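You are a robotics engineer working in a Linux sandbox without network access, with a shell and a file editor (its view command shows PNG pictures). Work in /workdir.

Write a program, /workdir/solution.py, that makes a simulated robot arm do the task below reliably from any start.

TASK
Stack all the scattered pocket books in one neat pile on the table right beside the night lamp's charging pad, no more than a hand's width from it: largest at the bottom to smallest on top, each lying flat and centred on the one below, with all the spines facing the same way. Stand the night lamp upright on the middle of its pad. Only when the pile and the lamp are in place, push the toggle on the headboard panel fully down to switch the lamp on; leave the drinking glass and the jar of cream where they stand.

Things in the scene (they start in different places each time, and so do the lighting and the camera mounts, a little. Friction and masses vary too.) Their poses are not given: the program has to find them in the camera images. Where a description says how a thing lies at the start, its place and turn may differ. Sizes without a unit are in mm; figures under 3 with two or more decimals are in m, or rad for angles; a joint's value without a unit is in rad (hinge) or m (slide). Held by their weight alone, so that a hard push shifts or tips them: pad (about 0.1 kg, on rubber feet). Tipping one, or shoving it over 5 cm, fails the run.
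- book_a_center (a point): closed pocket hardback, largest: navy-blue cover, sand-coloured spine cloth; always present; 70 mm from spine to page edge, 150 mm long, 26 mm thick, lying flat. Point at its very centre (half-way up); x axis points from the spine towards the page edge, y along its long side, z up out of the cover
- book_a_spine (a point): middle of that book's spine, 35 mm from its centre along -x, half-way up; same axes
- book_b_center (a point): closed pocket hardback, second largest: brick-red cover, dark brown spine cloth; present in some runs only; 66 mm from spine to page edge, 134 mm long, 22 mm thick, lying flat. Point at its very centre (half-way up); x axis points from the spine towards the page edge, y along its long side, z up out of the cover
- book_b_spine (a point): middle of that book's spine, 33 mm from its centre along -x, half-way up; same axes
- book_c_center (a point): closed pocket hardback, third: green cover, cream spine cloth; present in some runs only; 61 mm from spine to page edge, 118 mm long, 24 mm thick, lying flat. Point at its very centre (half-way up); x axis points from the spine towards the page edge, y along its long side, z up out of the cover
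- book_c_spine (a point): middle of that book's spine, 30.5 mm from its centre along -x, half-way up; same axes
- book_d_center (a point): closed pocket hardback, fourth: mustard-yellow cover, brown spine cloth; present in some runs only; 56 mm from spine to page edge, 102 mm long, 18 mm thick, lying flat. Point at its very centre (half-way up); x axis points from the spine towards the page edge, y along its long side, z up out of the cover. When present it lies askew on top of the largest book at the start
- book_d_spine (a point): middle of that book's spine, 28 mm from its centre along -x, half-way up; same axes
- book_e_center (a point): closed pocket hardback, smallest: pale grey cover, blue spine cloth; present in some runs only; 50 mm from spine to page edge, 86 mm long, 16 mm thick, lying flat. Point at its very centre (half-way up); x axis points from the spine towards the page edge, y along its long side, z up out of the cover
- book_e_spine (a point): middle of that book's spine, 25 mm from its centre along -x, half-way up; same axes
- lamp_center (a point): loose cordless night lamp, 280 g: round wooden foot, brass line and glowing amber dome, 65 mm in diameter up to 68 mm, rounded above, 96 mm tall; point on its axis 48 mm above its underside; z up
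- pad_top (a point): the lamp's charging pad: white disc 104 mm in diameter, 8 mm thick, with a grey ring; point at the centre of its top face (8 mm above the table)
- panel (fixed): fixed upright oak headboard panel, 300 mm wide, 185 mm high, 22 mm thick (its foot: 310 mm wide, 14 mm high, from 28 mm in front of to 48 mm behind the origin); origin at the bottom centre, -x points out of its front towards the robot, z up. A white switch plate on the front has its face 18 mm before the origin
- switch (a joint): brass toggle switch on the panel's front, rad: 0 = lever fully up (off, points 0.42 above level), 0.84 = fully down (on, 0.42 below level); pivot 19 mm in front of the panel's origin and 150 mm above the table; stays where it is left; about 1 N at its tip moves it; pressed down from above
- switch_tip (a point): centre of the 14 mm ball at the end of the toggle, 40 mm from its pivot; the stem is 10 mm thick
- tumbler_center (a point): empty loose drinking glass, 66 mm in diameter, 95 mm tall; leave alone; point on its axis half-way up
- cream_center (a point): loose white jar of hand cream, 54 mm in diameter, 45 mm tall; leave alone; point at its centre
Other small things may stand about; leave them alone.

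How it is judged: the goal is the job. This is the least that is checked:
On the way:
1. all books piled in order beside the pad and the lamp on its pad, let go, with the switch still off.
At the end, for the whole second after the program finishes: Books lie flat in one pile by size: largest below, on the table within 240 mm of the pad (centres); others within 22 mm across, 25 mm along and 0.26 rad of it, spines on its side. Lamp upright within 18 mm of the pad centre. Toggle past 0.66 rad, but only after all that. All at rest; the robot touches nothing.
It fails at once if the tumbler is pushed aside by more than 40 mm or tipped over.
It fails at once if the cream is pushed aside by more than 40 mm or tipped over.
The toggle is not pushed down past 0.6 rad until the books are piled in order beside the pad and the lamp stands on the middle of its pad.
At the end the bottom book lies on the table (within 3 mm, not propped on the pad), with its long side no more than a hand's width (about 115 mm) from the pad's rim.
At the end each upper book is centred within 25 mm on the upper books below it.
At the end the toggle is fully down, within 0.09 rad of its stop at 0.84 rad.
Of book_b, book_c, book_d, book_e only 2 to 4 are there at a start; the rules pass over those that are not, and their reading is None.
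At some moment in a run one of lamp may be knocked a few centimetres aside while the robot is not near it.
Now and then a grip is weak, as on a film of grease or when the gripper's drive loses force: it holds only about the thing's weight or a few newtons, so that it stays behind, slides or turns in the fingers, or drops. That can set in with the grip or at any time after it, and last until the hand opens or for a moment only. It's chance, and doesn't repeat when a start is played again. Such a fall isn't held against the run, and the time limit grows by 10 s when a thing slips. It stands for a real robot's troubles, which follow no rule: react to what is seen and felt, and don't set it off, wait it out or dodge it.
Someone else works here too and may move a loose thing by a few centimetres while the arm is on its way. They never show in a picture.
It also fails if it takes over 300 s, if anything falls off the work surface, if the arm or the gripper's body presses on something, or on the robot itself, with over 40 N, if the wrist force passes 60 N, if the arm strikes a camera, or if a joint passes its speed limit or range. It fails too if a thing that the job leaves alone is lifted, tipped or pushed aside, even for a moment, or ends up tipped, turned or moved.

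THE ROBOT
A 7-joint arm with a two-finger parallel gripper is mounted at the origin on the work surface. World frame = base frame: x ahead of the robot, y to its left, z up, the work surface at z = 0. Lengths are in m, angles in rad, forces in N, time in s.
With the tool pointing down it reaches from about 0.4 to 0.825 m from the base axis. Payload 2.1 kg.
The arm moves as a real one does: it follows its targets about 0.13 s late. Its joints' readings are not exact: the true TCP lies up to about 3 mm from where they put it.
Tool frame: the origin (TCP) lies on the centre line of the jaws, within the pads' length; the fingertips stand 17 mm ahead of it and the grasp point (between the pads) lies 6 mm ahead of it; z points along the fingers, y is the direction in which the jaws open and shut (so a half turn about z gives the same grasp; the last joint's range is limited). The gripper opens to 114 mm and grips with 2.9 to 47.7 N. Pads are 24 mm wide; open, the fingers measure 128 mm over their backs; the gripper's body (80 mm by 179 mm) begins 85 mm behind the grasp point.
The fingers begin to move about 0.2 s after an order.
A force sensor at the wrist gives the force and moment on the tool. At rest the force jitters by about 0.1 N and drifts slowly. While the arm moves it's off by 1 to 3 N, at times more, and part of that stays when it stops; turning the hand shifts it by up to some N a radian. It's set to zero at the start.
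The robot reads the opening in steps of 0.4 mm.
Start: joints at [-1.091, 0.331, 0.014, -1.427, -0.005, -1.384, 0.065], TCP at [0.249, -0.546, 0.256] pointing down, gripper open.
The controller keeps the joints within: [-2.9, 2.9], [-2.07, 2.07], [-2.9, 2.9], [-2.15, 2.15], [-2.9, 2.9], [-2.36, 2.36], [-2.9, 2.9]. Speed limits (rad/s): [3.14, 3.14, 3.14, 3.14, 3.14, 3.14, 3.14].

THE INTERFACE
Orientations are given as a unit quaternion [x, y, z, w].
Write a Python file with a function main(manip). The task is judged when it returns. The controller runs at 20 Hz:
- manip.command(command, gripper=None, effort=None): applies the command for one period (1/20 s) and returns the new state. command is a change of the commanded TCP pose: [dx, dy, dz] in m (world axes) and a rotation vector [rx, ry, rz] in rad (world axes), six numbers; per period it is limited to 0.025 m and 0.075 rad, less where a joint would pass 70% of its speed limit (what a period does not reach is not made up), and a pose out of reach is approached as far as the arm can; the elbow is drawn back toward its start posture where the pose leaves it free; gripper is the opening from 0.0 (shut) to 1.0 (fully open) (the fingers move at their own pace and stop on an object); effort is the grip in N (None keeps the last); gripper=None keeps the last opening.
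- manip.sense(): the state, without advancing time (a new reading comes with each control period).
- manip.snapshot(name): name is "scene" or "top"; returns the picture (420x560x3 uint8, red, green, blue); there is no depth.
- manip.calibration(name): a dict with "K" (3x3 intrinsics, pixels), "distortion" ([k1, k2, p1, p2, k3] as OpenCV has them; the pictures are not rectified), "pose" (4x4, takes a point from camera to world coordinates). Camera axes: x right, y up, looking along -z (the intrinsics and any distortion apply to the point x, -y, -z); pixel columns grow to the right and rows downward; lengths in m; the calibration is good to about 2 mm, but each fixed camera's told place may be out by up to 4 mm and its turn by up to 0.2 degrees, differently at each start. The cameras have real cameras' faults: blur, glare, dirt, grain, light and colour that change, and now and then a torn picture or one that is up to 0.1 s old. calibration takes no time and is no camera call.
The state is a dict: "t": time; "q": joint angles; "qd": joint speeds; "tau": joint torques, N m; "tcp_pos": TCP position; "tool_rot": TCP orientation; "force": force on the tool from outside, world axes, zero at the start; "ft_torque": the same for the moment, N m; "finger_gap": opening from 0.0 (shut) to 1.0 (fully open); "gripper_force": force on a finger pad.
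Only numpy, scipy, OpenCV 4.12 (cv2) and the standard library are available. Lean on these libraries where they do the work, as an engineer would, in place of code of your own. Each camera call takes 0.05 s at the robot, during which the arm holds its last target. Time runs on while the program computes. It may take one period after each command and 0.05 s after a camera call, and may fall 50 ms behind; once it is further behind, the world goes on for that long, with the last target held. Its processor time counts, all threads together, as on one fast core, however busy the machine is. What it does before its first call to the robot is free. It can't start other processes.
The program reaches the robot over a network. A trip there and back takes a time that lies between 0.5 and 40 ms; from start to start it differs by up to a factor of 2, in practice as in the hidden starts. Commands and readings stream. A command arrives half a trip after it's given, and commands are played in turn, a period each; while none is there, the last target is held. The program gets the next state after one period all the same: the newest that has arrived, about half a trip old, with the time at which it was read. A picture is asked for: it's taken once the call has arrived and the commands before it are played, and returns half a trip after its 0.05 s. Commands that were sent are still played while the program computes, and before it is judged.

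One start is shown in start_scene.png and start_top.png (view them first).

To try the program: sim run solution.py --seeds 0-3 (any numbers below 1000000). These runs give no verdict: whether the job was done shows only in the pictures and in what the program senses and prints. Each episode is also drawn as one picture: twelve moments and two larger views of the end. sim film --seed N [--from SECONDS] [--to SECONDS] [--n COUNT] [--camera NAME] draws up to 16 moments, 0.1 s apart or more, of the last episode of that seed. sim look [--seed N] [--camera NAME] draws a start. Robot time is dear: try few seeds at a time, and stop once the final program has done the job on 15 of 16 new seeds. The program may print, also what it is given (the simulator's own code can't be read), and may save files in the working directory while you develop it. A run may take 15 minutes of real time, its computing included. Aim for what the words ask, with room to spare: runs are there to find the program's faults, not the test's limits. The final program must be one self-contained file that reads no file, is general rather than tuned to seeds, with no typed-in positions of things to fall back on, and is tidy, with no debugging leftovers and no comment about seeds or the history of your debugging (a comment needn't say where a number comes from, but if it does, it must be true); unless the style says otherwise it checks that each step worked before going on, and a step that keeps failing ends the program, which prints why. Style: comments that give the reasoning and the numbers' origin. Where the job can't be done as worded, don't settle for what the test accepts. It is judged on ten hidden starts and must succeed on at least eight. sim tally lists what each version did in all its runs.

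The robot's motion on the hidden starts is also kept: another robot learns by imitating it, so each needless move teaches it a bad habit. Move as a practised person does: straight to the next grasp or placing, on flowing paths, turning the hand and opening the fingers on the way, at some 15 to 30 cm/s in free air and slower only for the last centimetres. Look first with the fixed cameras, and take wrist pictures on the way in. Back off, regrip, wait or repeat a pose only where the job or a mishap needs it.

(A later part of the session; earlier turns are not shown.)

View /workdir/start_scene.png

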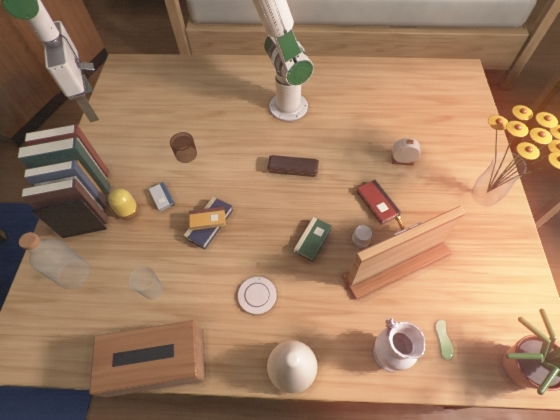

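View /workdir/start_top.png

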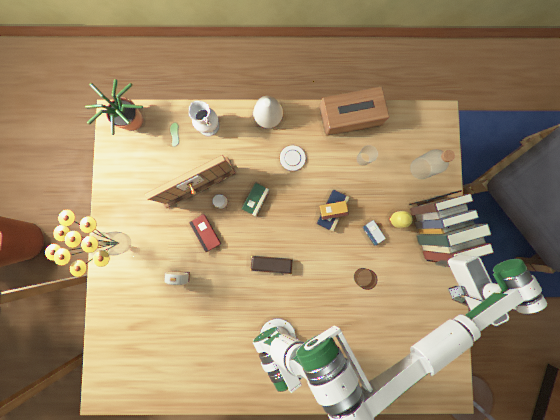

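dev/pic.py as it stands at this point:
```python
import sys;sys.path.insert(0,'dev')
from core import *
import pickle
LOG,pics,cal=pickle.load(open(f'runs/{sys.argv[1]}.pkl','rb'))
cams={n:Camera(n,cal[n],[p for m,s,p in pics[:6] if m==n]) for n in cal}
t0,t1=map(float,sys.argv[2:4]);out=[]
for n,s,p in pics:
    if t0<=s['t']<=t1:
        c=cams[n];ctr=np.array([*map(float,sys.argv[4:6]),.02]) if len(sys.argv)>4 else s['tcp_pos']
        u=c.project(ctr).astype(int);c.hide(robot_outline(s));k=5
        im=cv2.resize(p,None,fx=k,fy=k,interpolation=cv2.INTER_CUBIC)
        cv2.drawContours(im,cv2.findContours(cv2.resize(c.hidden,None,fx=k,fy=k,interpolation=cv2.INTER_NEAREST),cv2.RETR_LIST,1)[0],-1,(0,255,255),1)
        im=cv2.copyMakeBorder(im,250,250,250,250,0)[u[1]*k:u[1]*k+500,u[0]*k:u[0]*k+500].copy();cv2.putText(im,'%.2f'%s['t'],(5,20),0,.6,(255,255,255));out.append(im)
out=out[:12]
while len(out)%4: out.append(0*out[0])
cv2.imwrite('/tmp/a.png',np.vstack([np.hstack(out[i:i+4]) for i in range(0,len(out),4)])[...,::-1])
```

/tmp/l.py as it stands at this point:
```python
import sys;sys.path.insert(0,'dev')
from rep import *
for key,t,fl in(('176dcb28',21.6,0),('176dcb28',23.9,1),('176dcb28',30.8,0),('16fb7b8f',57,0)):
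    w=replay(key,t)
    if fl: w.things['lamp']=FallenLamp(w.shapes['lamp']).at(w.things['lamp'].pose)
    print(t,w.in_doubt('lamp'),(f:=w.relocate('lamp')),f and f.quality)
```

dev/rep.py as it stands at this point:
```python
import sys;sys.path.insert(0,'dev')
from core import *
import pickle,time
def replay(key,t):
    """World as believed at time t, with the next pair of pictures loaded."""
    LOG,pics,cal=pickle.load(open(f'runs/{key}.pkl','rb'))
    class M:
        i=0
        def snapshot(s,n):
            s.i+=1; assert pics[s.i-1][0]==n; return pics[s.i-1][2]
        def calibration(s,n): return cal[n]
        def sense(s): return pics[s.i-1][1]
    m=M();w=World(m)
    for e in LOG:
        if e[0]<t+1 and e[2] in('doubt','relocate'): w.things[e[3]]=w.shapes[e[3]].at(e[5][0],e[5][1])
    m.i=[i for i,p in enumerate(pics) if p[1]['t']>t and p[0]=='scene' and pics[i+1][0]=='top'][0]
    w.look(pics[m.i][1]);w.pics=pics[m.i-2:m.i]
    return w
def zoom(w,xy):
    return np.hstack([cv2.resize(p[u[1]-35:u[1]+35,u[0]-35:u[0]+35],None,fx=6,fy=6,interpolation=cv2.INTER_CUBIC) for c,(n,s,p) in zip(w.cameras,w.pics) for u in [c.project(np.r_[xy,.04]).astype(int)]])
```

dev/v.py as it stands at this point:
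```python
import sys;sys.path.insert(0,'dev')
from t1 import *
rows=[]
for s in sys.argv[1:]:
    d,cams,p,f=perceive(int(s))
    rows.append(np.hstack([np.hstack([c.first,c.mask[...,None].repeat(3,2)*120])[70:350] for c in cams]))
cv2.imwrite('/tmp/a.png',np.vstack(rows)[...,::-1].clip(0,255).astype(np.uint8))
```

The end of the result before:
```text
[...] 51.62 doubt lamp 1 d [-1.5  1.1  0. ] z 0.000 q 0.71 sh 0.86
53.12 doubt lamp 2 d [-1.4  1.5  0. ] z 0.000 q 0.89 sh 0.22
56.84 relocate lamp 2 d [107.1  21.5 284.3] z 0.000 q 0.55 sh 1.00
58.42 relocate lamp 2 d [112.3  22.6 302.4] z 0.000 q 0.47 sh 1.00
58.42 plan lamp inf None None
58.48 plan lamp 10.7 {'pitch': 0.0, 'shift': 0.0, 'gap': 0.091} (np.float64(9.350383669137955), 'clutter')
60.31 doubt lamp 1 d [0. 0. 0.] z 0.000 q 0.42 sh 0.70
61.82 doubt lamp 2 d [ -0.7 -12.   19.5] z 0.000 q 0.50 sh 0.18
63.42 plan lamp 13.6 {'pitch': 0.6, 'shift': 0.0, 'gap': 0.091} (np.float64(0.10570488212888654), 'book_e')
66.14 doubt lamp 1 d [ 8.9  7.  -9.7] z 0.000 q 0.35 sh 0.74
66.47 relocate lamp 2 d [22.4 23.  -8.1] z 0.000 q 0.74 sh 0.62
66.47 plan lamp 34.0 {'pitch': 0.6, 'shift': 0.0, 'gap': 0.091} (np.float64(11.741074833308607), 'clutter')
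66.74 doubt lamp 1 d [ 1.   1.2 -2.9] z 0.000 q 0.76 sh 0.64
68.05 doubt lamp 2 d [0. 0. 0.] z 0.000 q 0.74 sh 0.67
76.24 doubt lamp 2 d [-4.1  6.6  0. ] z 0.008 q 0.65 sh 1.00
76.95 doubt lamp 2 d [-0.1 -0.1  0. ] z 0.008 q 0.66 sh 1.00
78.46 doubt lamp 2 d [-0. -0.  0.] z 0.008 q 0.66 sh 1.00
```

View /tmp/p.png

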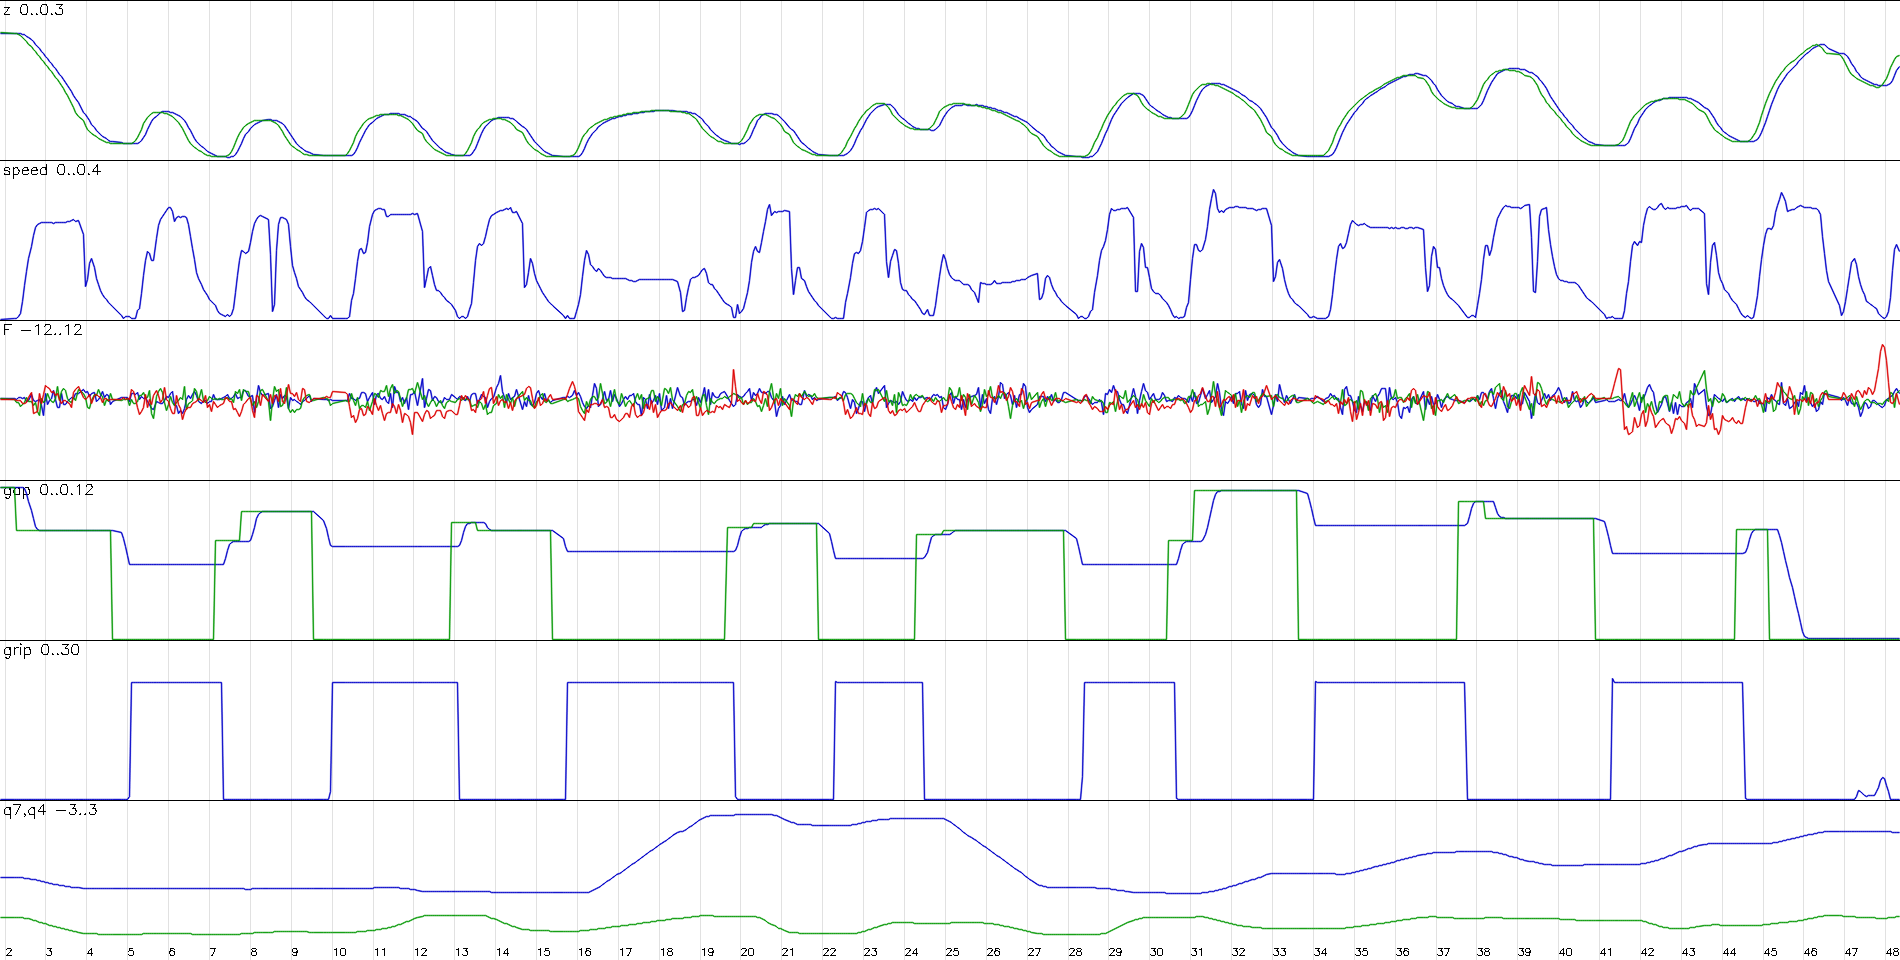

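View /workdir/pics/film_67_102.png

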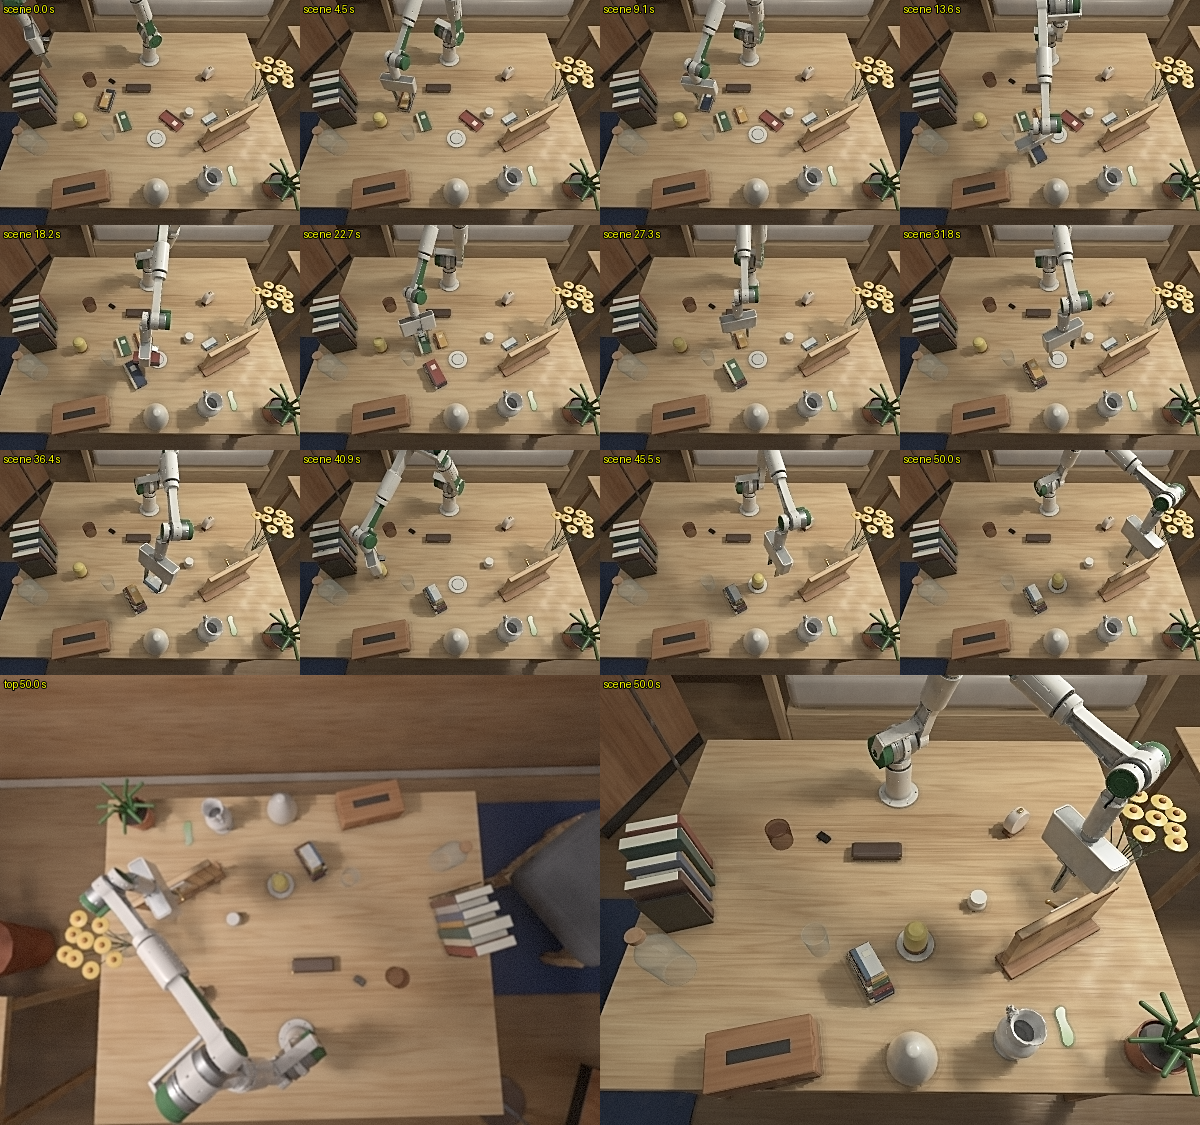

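```bash
cd /workdir; export OMP_NUM_THREADS=1; sim run dev/drop.py --seeds 2; sim run dev/dbg.py --seeds 100,104,105
```

```text
seed 2: ran (63.87 s, 3.23 s of it while the program computed)
  peaks (forces smoothed over 0.04 s; joint_speed as a share of its limit): {'wrist_N': 7.61, 'joint_speed': 0.42}; upsets: ['pad was moved 19 mm at 16.4 s', 'lamp knocked at 50.7 s']
  printed:
    10.4 s: book_a slipped out of the fingers
    16.9 s: pad is 17 mm from where it was expected
    21.8 s: book_c slipped out of the fingers
    37.6 s: book_e slipped out of the fingers
    38.7 s: book_e is 33 mm from where it was expected
    48.8 s: lamp slipped out of the fingers
    51.5 s: lamp is 28 mm from where it was expected
    done: books piled, lamp on its pad, switch on
    KEY 1664e065
seed 2 drawn, picture: /workdir/pics/film_68_2.png
1 run
seed 100: ran (39.34 s, 1.57 s of it while the program computed)
  peaks (forces smoothed over 0.04 s; joint_speed as a share of its limit): {'wrist_N': 12.63, 'joint_speed': 0.37}; upsets: ['lamp knocked at 26.6 s']
  printed:
    27.8 s: lamp is 43 mm from where it was expected
    done: books piled, lamp on its pad, switch on
    KEY 176dcb28
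seed 104: ran (53.29 s, 2.23 s of it while the program computed)
  peaks (forces smoothed over 0.04 s; joint_speed as a share of its limit): {'wrist_N': 15.36, 'joint_speed': 0.47}; upsets: ['lamp knocked at 33.1 s']
  printed:
    34.0 s: lamp is 84 mm from where it was expected
    done: books piled, lamp on its pad, switch on
    KEY 17daa3fd
seed 105: ran (37.4 s, 1.4 s of it while the program computed)
  peaks (forces smoothed over 0.04 s; joint_speed as a share of its limit): {'wrist_N': 8.98, 'joint_speed': 0.32}; upsets: ['pad was moved 29 mm at 10.6 s']
  printed:
    14.4 s: pad is 29 mm from where it was expected
    done: books piled, lamp on its pad, switch on
    KEY 161302e9
seed 100 drawn, picture: /workdir/pics/film_71_100.png
seed 104 drawn, picture: /workdir/pics/film_71_104.png
seed 105 drawn, picture: /workdir/pics/film_71_105.png
3 run
```

```bash
cd /workdir; export OMP_NUM_THREADS=1; cat > dev/ends.py <<'EOF'
import sys;sys.path.insert(0,'dev')
from rep import *
cols=[]
for key in sys.argv[1:]:
    w=replay(key,0);LOG,pics,cal=pickle.load(open(f'runs/{key}.pkl','rb'))
    pad=[e[6][0][:2] for e in LOG if e[2] in('doubt','relocate') and e[3]=='pad'][-1]
    pile=[e[6][0][:2] for e in LOG if e[2] in('doubt',) and e[3].startswith('book')][-1]
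    col=[]
    for k,pt,r in((0,np.r_[(pad+pile)/2,.04],50),(1,np.r_[(pad+pile)/2,.04],33),(0,w.panel.to_world(Panel.lever(.42)),25)):
        u=w.cameras[k].project(pt).astype(int);col.append(cv2.resize(pics[-2+k][2][u[1]-r:u[1]+r,u[0]-r:u[0]+r],(330,330),interpolation=cv2.INTER_CUBIC))
    col.append(cv2.resize(pics[0][2][u[1]-r:u[1]+r,u[0]-r:u[0]+r],(330,330),interpolation=cv2.INTER_CUBIC))
    cols.append(np.vstack(col))
cv2.imwrite('/tmp/a.png',np.hstack(cols)[...,::-1])
EOF
python3 dev/ends.py 16c68bf4 1715a79a 1664e065 176dcb28 17daa3fd 161302e9;  python3 dev/an.py 176dcb28 26 40 | grep -v "offset\|path"; python3 dev/an.py 17daa3fd 30 60 | grep -v "offset\|path\|doubt"
```

View /tmp/a.png

View /workdir/pics/film_71_104.png

```text
27.99 doubt pad 2 d [-2.3 -0.1  0. ] z 0.000 q 0.46 sh 0.35
27.99 doubt book_e 2 d [ 0.   0.1 -0. ] z 0.048 q 0.93 sh 1.00
27.99 doubt cream 2 d [0.1 0.1 0. ] z 0.000 q 0.91 sh 1.00
27.99 doubt lamp 2 d [20.   2.1  0. ] z 0.008 q 0.08 sh 1.00
28.04 doubt tumbler 2 d [0.3 0.1 0. ] z 0.000 q 0.60 sh 1.00
28.39 relocate lamp 2 d [43.3  2.7  0. ] z 0.008 q 0.77 sh 1.00
28.39 relocate pad 2 d [ 0.4 -0.3  0. ] z 0.000 q 0.89 sh 0.68
28.48 plan lamp 1.2 {'pitch': 0.0, 'shift': 0.0, 'gap': 0.091} (np.float64(0.0), 'pad')
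28.56 plan lamp 1.2 {'pitch': 0.0, 'shift': 0.0, 'gap': 0.091} (np.float64(0.0), 'pad')
30.29 doubt lamp 1 d [-1.6  0.8  0. ] z 0.008 q 0.82 sh 0.69
30.29 doubt pad 1 d [0.1 0.5 0. ] z 0.000 q 0.89 sh 0.23
31.54 flown [None]
31.75 doubt pad 2 d [0. 0. 0.] z 0.000 q 0.00 sh 0.03
31.75 doubt book_e 2 d [0. 0. 0.] z 0.048 q 0.00 sh 0.00
31.75 doubt cream 2 d [-0.   0.1  0. ] z 0.000 q 0.91 sh 1.00
31.75 doubt lamp 2 d [0. 0. 0.] z 0.008 q 0.00 sh 0.06
31.80 doubt tumbler 2 d [0.1 0.1 0. ] z 0.000 q 0.64 sh 1.00
32.78 doubt pad 1 d [0. 0. 0.] z 0.000 q 0.00 sh 0.05
32.78 doubt book_e 1 d [0. 0. 0.] z 0.048 q 0.00 sh 0.07
33.48 flown [None]
36.20 doubt pad 2 d [-0.9  1.1  0. ] z 0.000 q 0.83 sh 0.35
36.20 doubt book_e 2 d [-0.2 -0.1 -0.3] z 0.048 q 0.93 sh 1.00
36.20 doubt cream 2 d [-0.1 -0.   0. ] z 0.000 q 0.91 sh 1.00
36.20 doubt lamp 2 d [-1.4  0.3  0. ] z 0.008 q 0.76 sh 1.00
36.20 doubt tumbler 2 d [0.2 0.1 0. ] z 0.000 q 0.60 sh 1.00
37.15 toggle [np.True_, np.float64(5.086939275811275e-05)]
37.82 doubt pad 2 d [-0.8  1.3  0. ] z 0.000 q 0.83 sh 0.37
37.82 doubt book_e 2 d [ 0.2 -0.   0.1] z 0.048 q 0.93 sh 1.00
37.82 doubt cream 2 d [ 0.1 -0.   0. ] z 0.000 q 0.91 sh 1.00
37.87 doubt lamp 2 d [-0.1 -0.1  0. ] z 0.008 q 0.76 sh 1.00
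37.87 doubt tumbler 2 d [-0.6 -0.6  0. ] z 0.000 q 0.61 sh 1.00
31.74 flown [None]
34.48 relocate lamp 2 d [-70.8  45.4   0. ] z 0.000 q 0.73 sh 0.96
34.48 relocate pad 2 d [ 0.7 -0.   0. ] z 0.000 q 0.79 sh 1.00
34.62 plan lamp 13.7 {'pitch': -0.15, 'shift': 0.0, 'gap': 0.091} (np.float64(9.823315877166085), 'book_a')
34.71 plan lamp 13.7 {'pitch': -0.15, 'shift': 0.0, 'gap': 0.091} (np.float64(9.823315877166085), 'book_a')
37.88 flown [None]
38.22 relocate lamp 2 d [0. 0. 0.] z 0.000 q 0.34 sh 0.43
39.86 flown [None]
42.26 plan lamp 1.4 {'pitch': 0.0, 'shift': 0.0, 'gap': 0.091} (np.float64(0.0), 'book_d')
42.26 plan lamp 1.4 {'pitch': 0.0, 'shift': 0.0, 'gap': 0.091} (np.float64(0.0), 'book_d')
45.63 flown [None]
47.46 flown [None]
51.00 toggle [np.True_, np.float64(-0.00016754878516786476)]
```

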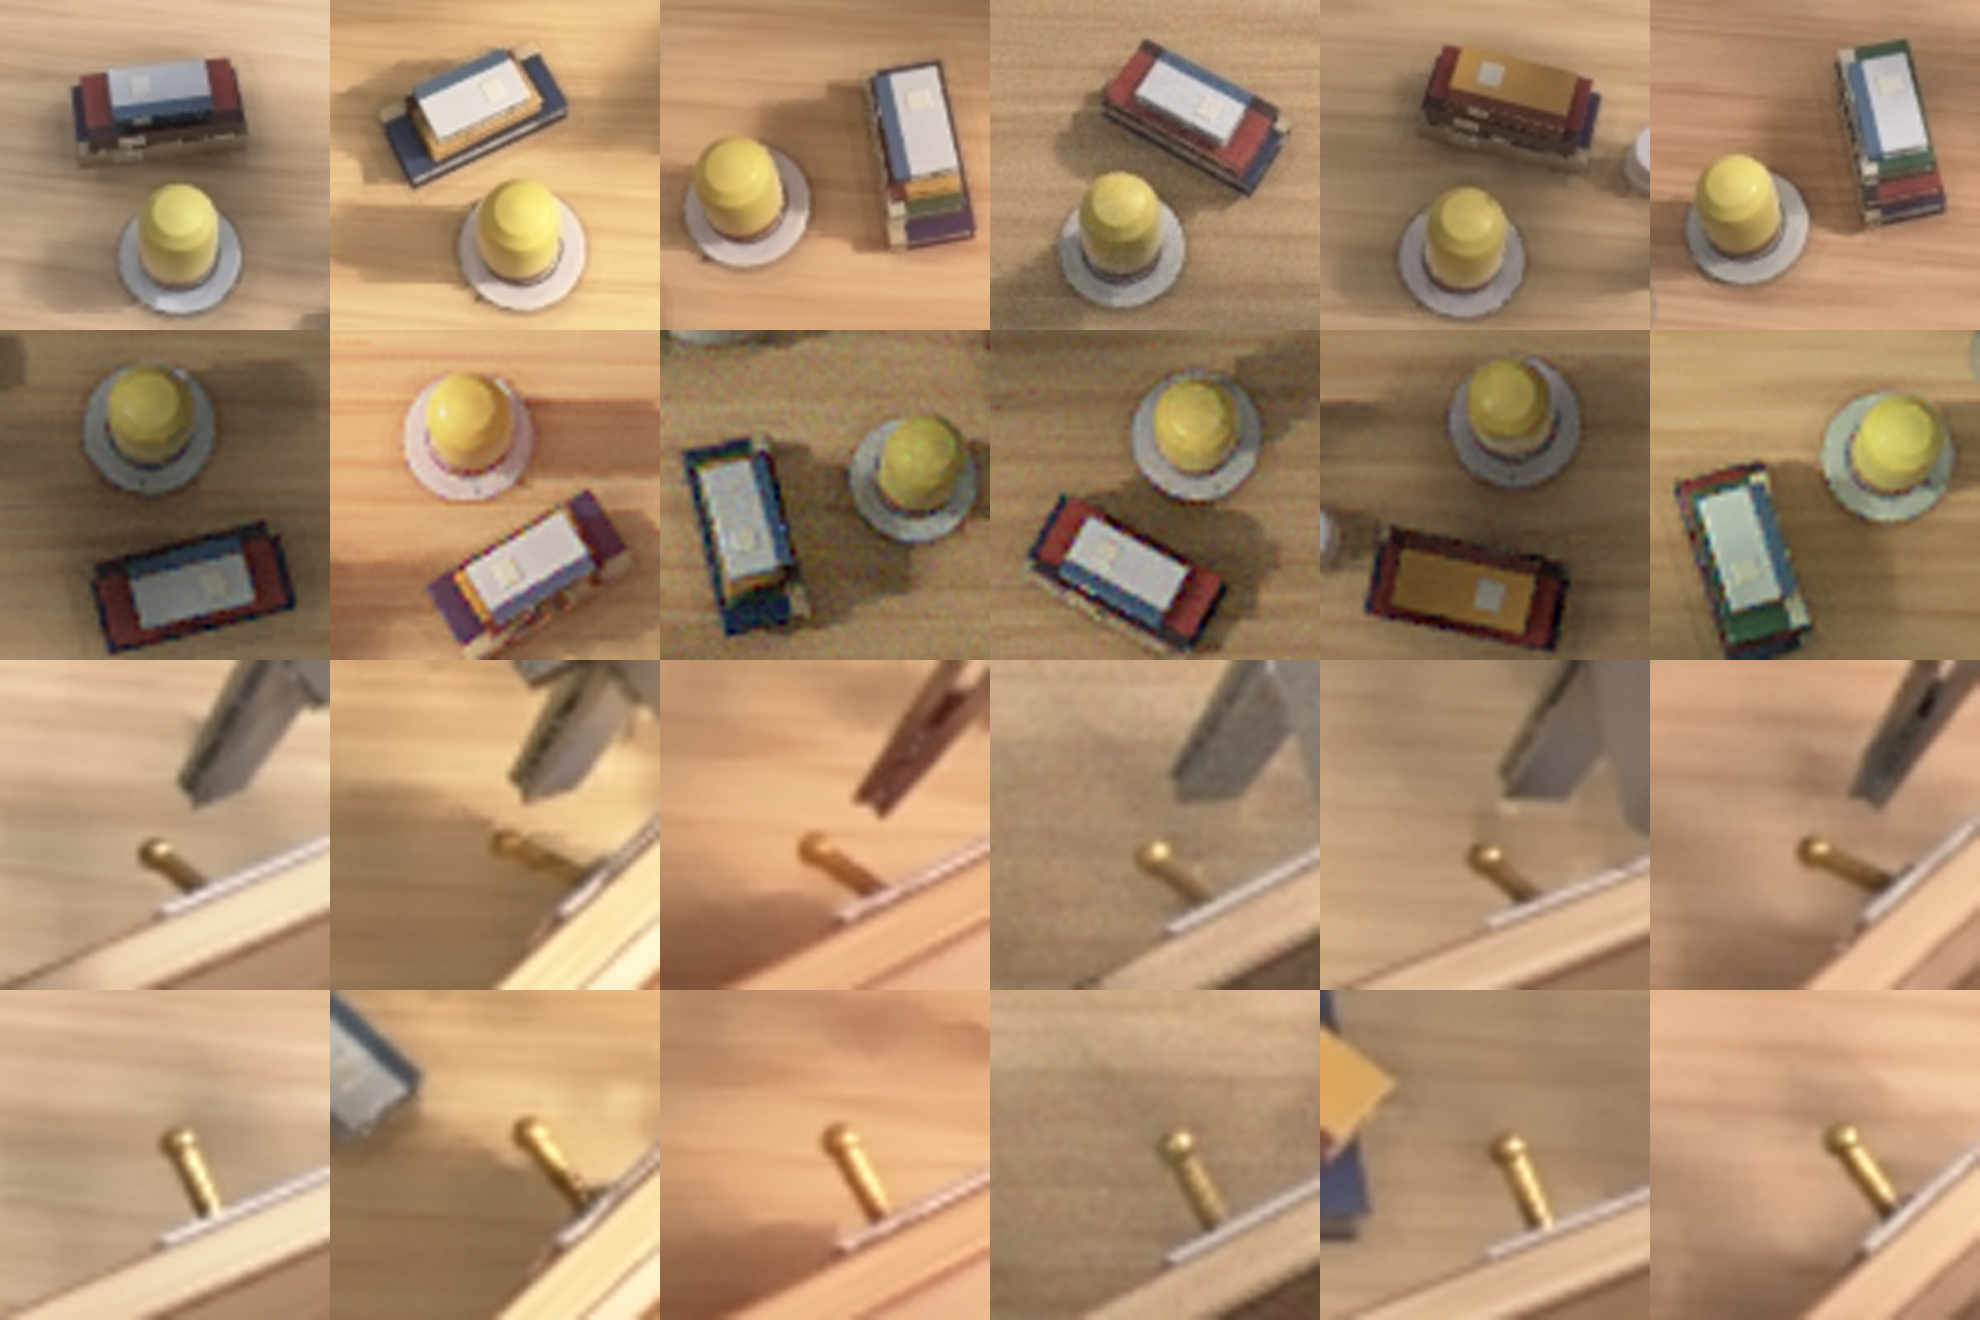

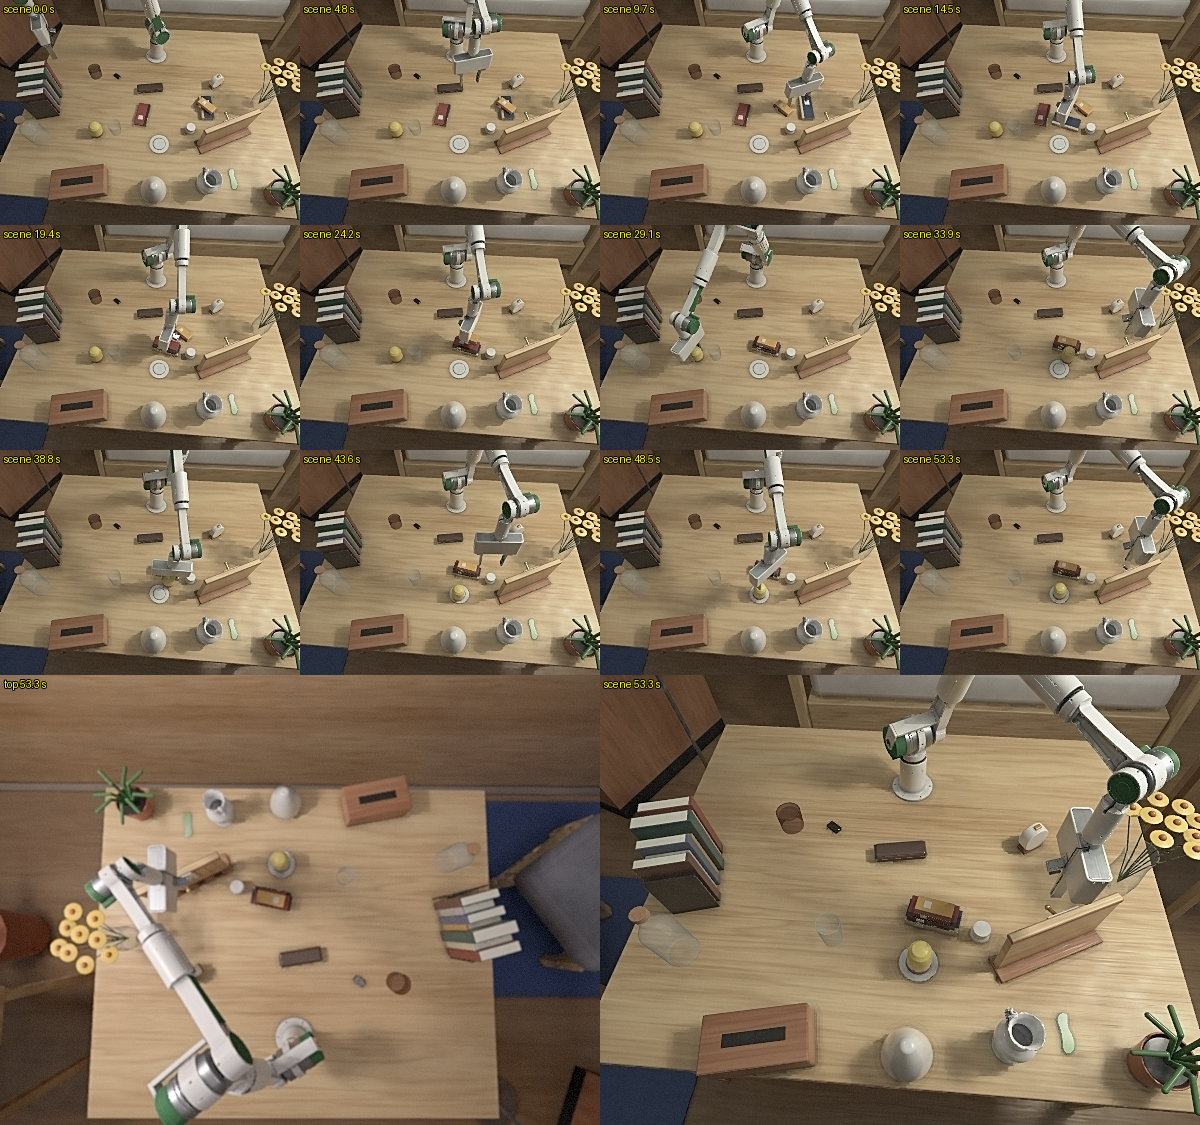

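```bash
cd /workdir; export OMP_NUM_THREADS=1; python3 dev/an.py 17daa3fd 33 48 | grep -v "offset\|path\|cream\|tumbler"; python3 dev/pic.py 17daa3fd 34.1 43 .62 .1; cat > /tmp/l.py <<'EOF'
import sys;sys.path.insert(0,'dev')
from rep import *
w=replay('17daa3fd',34.1)
l=w.relocate('lamp');print(l.pose,w.things['book_d'].pose,w.things['pad'].pose,w.things['cream'].pose,w.things['book_d'].outside(l.xy))
EOF
python3 /tmp/l.py
```

View /tmp/a.png

```text
34.23 doubt book_d 2 d [-5.4  1.4  2.9] z 0.048 q 0.50 sh 1.00
34.23 doubt pad 2 d [ 0.2 -0.1  0. ] z 0.000 q 0.76 sh 0.36
34.23 doubt lamp 2 d [-8.5  4.5  0. ] z 0.008 q -0.20 sh 1.00
34.48 relocate lamp 2 d [-70.8  45.4   0. ] z 0.000 q 0.73 sh 0.96
34.48 relocate pad 2 d [ 0.7 -0.   0. ] z 0.000 q 0.79 sh 1.00
34.62 plan lamp 13.7 {'pitch': -0.15, 'shift': 0.0, 'gap': 0.091} (np.float64(9.823315877166085), 'book_a')
34.71 plan lamp 13.7 {'pitch': -0.15, 'shift': 0.0, 'gap': 0.091} (np.float64(9.823315877166085), 'book_a')
36.63 doubt lamp 1 d [0. 0. 0.] z 0.000 q 0.53 sh 0.34
36.63 doubt book_d 1 d [-4.1  1.7  2.3] z 0.048 q 0.78 sh 0.82
36.68 doubt pad 1 d [1.7 1.2 0. ] z 0.000 q 0.76 sh 0.40
37.88 flown [None]
38.12 doubt book_d 2 d [0. 0. 0.] z 0.048 q 0.63 sh 0.37
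38.12 doubt pad 2 d [-0.3  0.5  0. ] z 0.000 q 0.67 sh 1.00
38.12 doubt lamp 2 d [0. 0. 0.] z 0.000 q 0.34 sh 0.43
38.22 relocate lamp 2 d [0. 0. 0.] z 0.000 q 0.34 sh 0.43
39.16 doubt pad 1 d [-2.1  0.9  0. ] z 0.000 q 0.71 sh 0.80
39.16 doubt book_d 1 d [0. 0. 0.] z 0.048 q 0.00 sh 0.00
39.86 flown [None]
42.19 doubt book_d 2 d [-6.2  2.   4.4] z 0.048 q 0.75 sh 1.00
42.19 doubt pad 2 d [-1.5  1.   0. ] z 0.000 q 0.63 sh 0.35
42.19 doubt lamp 2 d [10.  -7.2  0. ] z 0.008 q 0.74 sh 1.00
42.26 plan lamp 1.4 {'pitch': 0.0, 'shift': 0.0, 'gap': 0.091} (np.float64(0.0), 'book_d')
42.26 plan lamp 1.4 {'pitch': 0.0, 'shift': 0.0, 'gap': 0.091} (np.float64(0.0), 'book_d')
44.33 doubt lamp 1 d [-1.1 -1.9  0. ] z 0.008 q 0.76 sh 0.77
44.33 doubt book_d 1 d [0. 0. 0.] z 0.048 q 0.00 sh 0.00
44.38 doubt pad 1 d [0. 0. 0.] z 0.000 q 0.71 sh 0.28
45.63 flown [None]
45.87 doubt book_d 2 d [0. 0. 0.] z 0.048 q 0.00 sh 0.00
45.87 doubt pad 2 d [0. 0. 0.] z 0.000 q 0.83 sh 0.19
45.87 doubt lamp 2 d [0. 0. 0.] z 0.008 q 0.79 sh 0.37
46.71 doubt pad 1 d [0. 0. 0.] z 0.000 q 0.79 sh 0.16
46.71 doubt book_d 1 d [0. 0. 0.] z 0.048 q 0.00 sh 0.00
47.46 flown [None]
[0.57493582 0.10102126 0.        ] [0.51727334 0.08746096 2.85988361] [0.64570866 0.05555187 0.        ] [0.55160456 0.21931828 0.        ] 0.02361979290504736
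```

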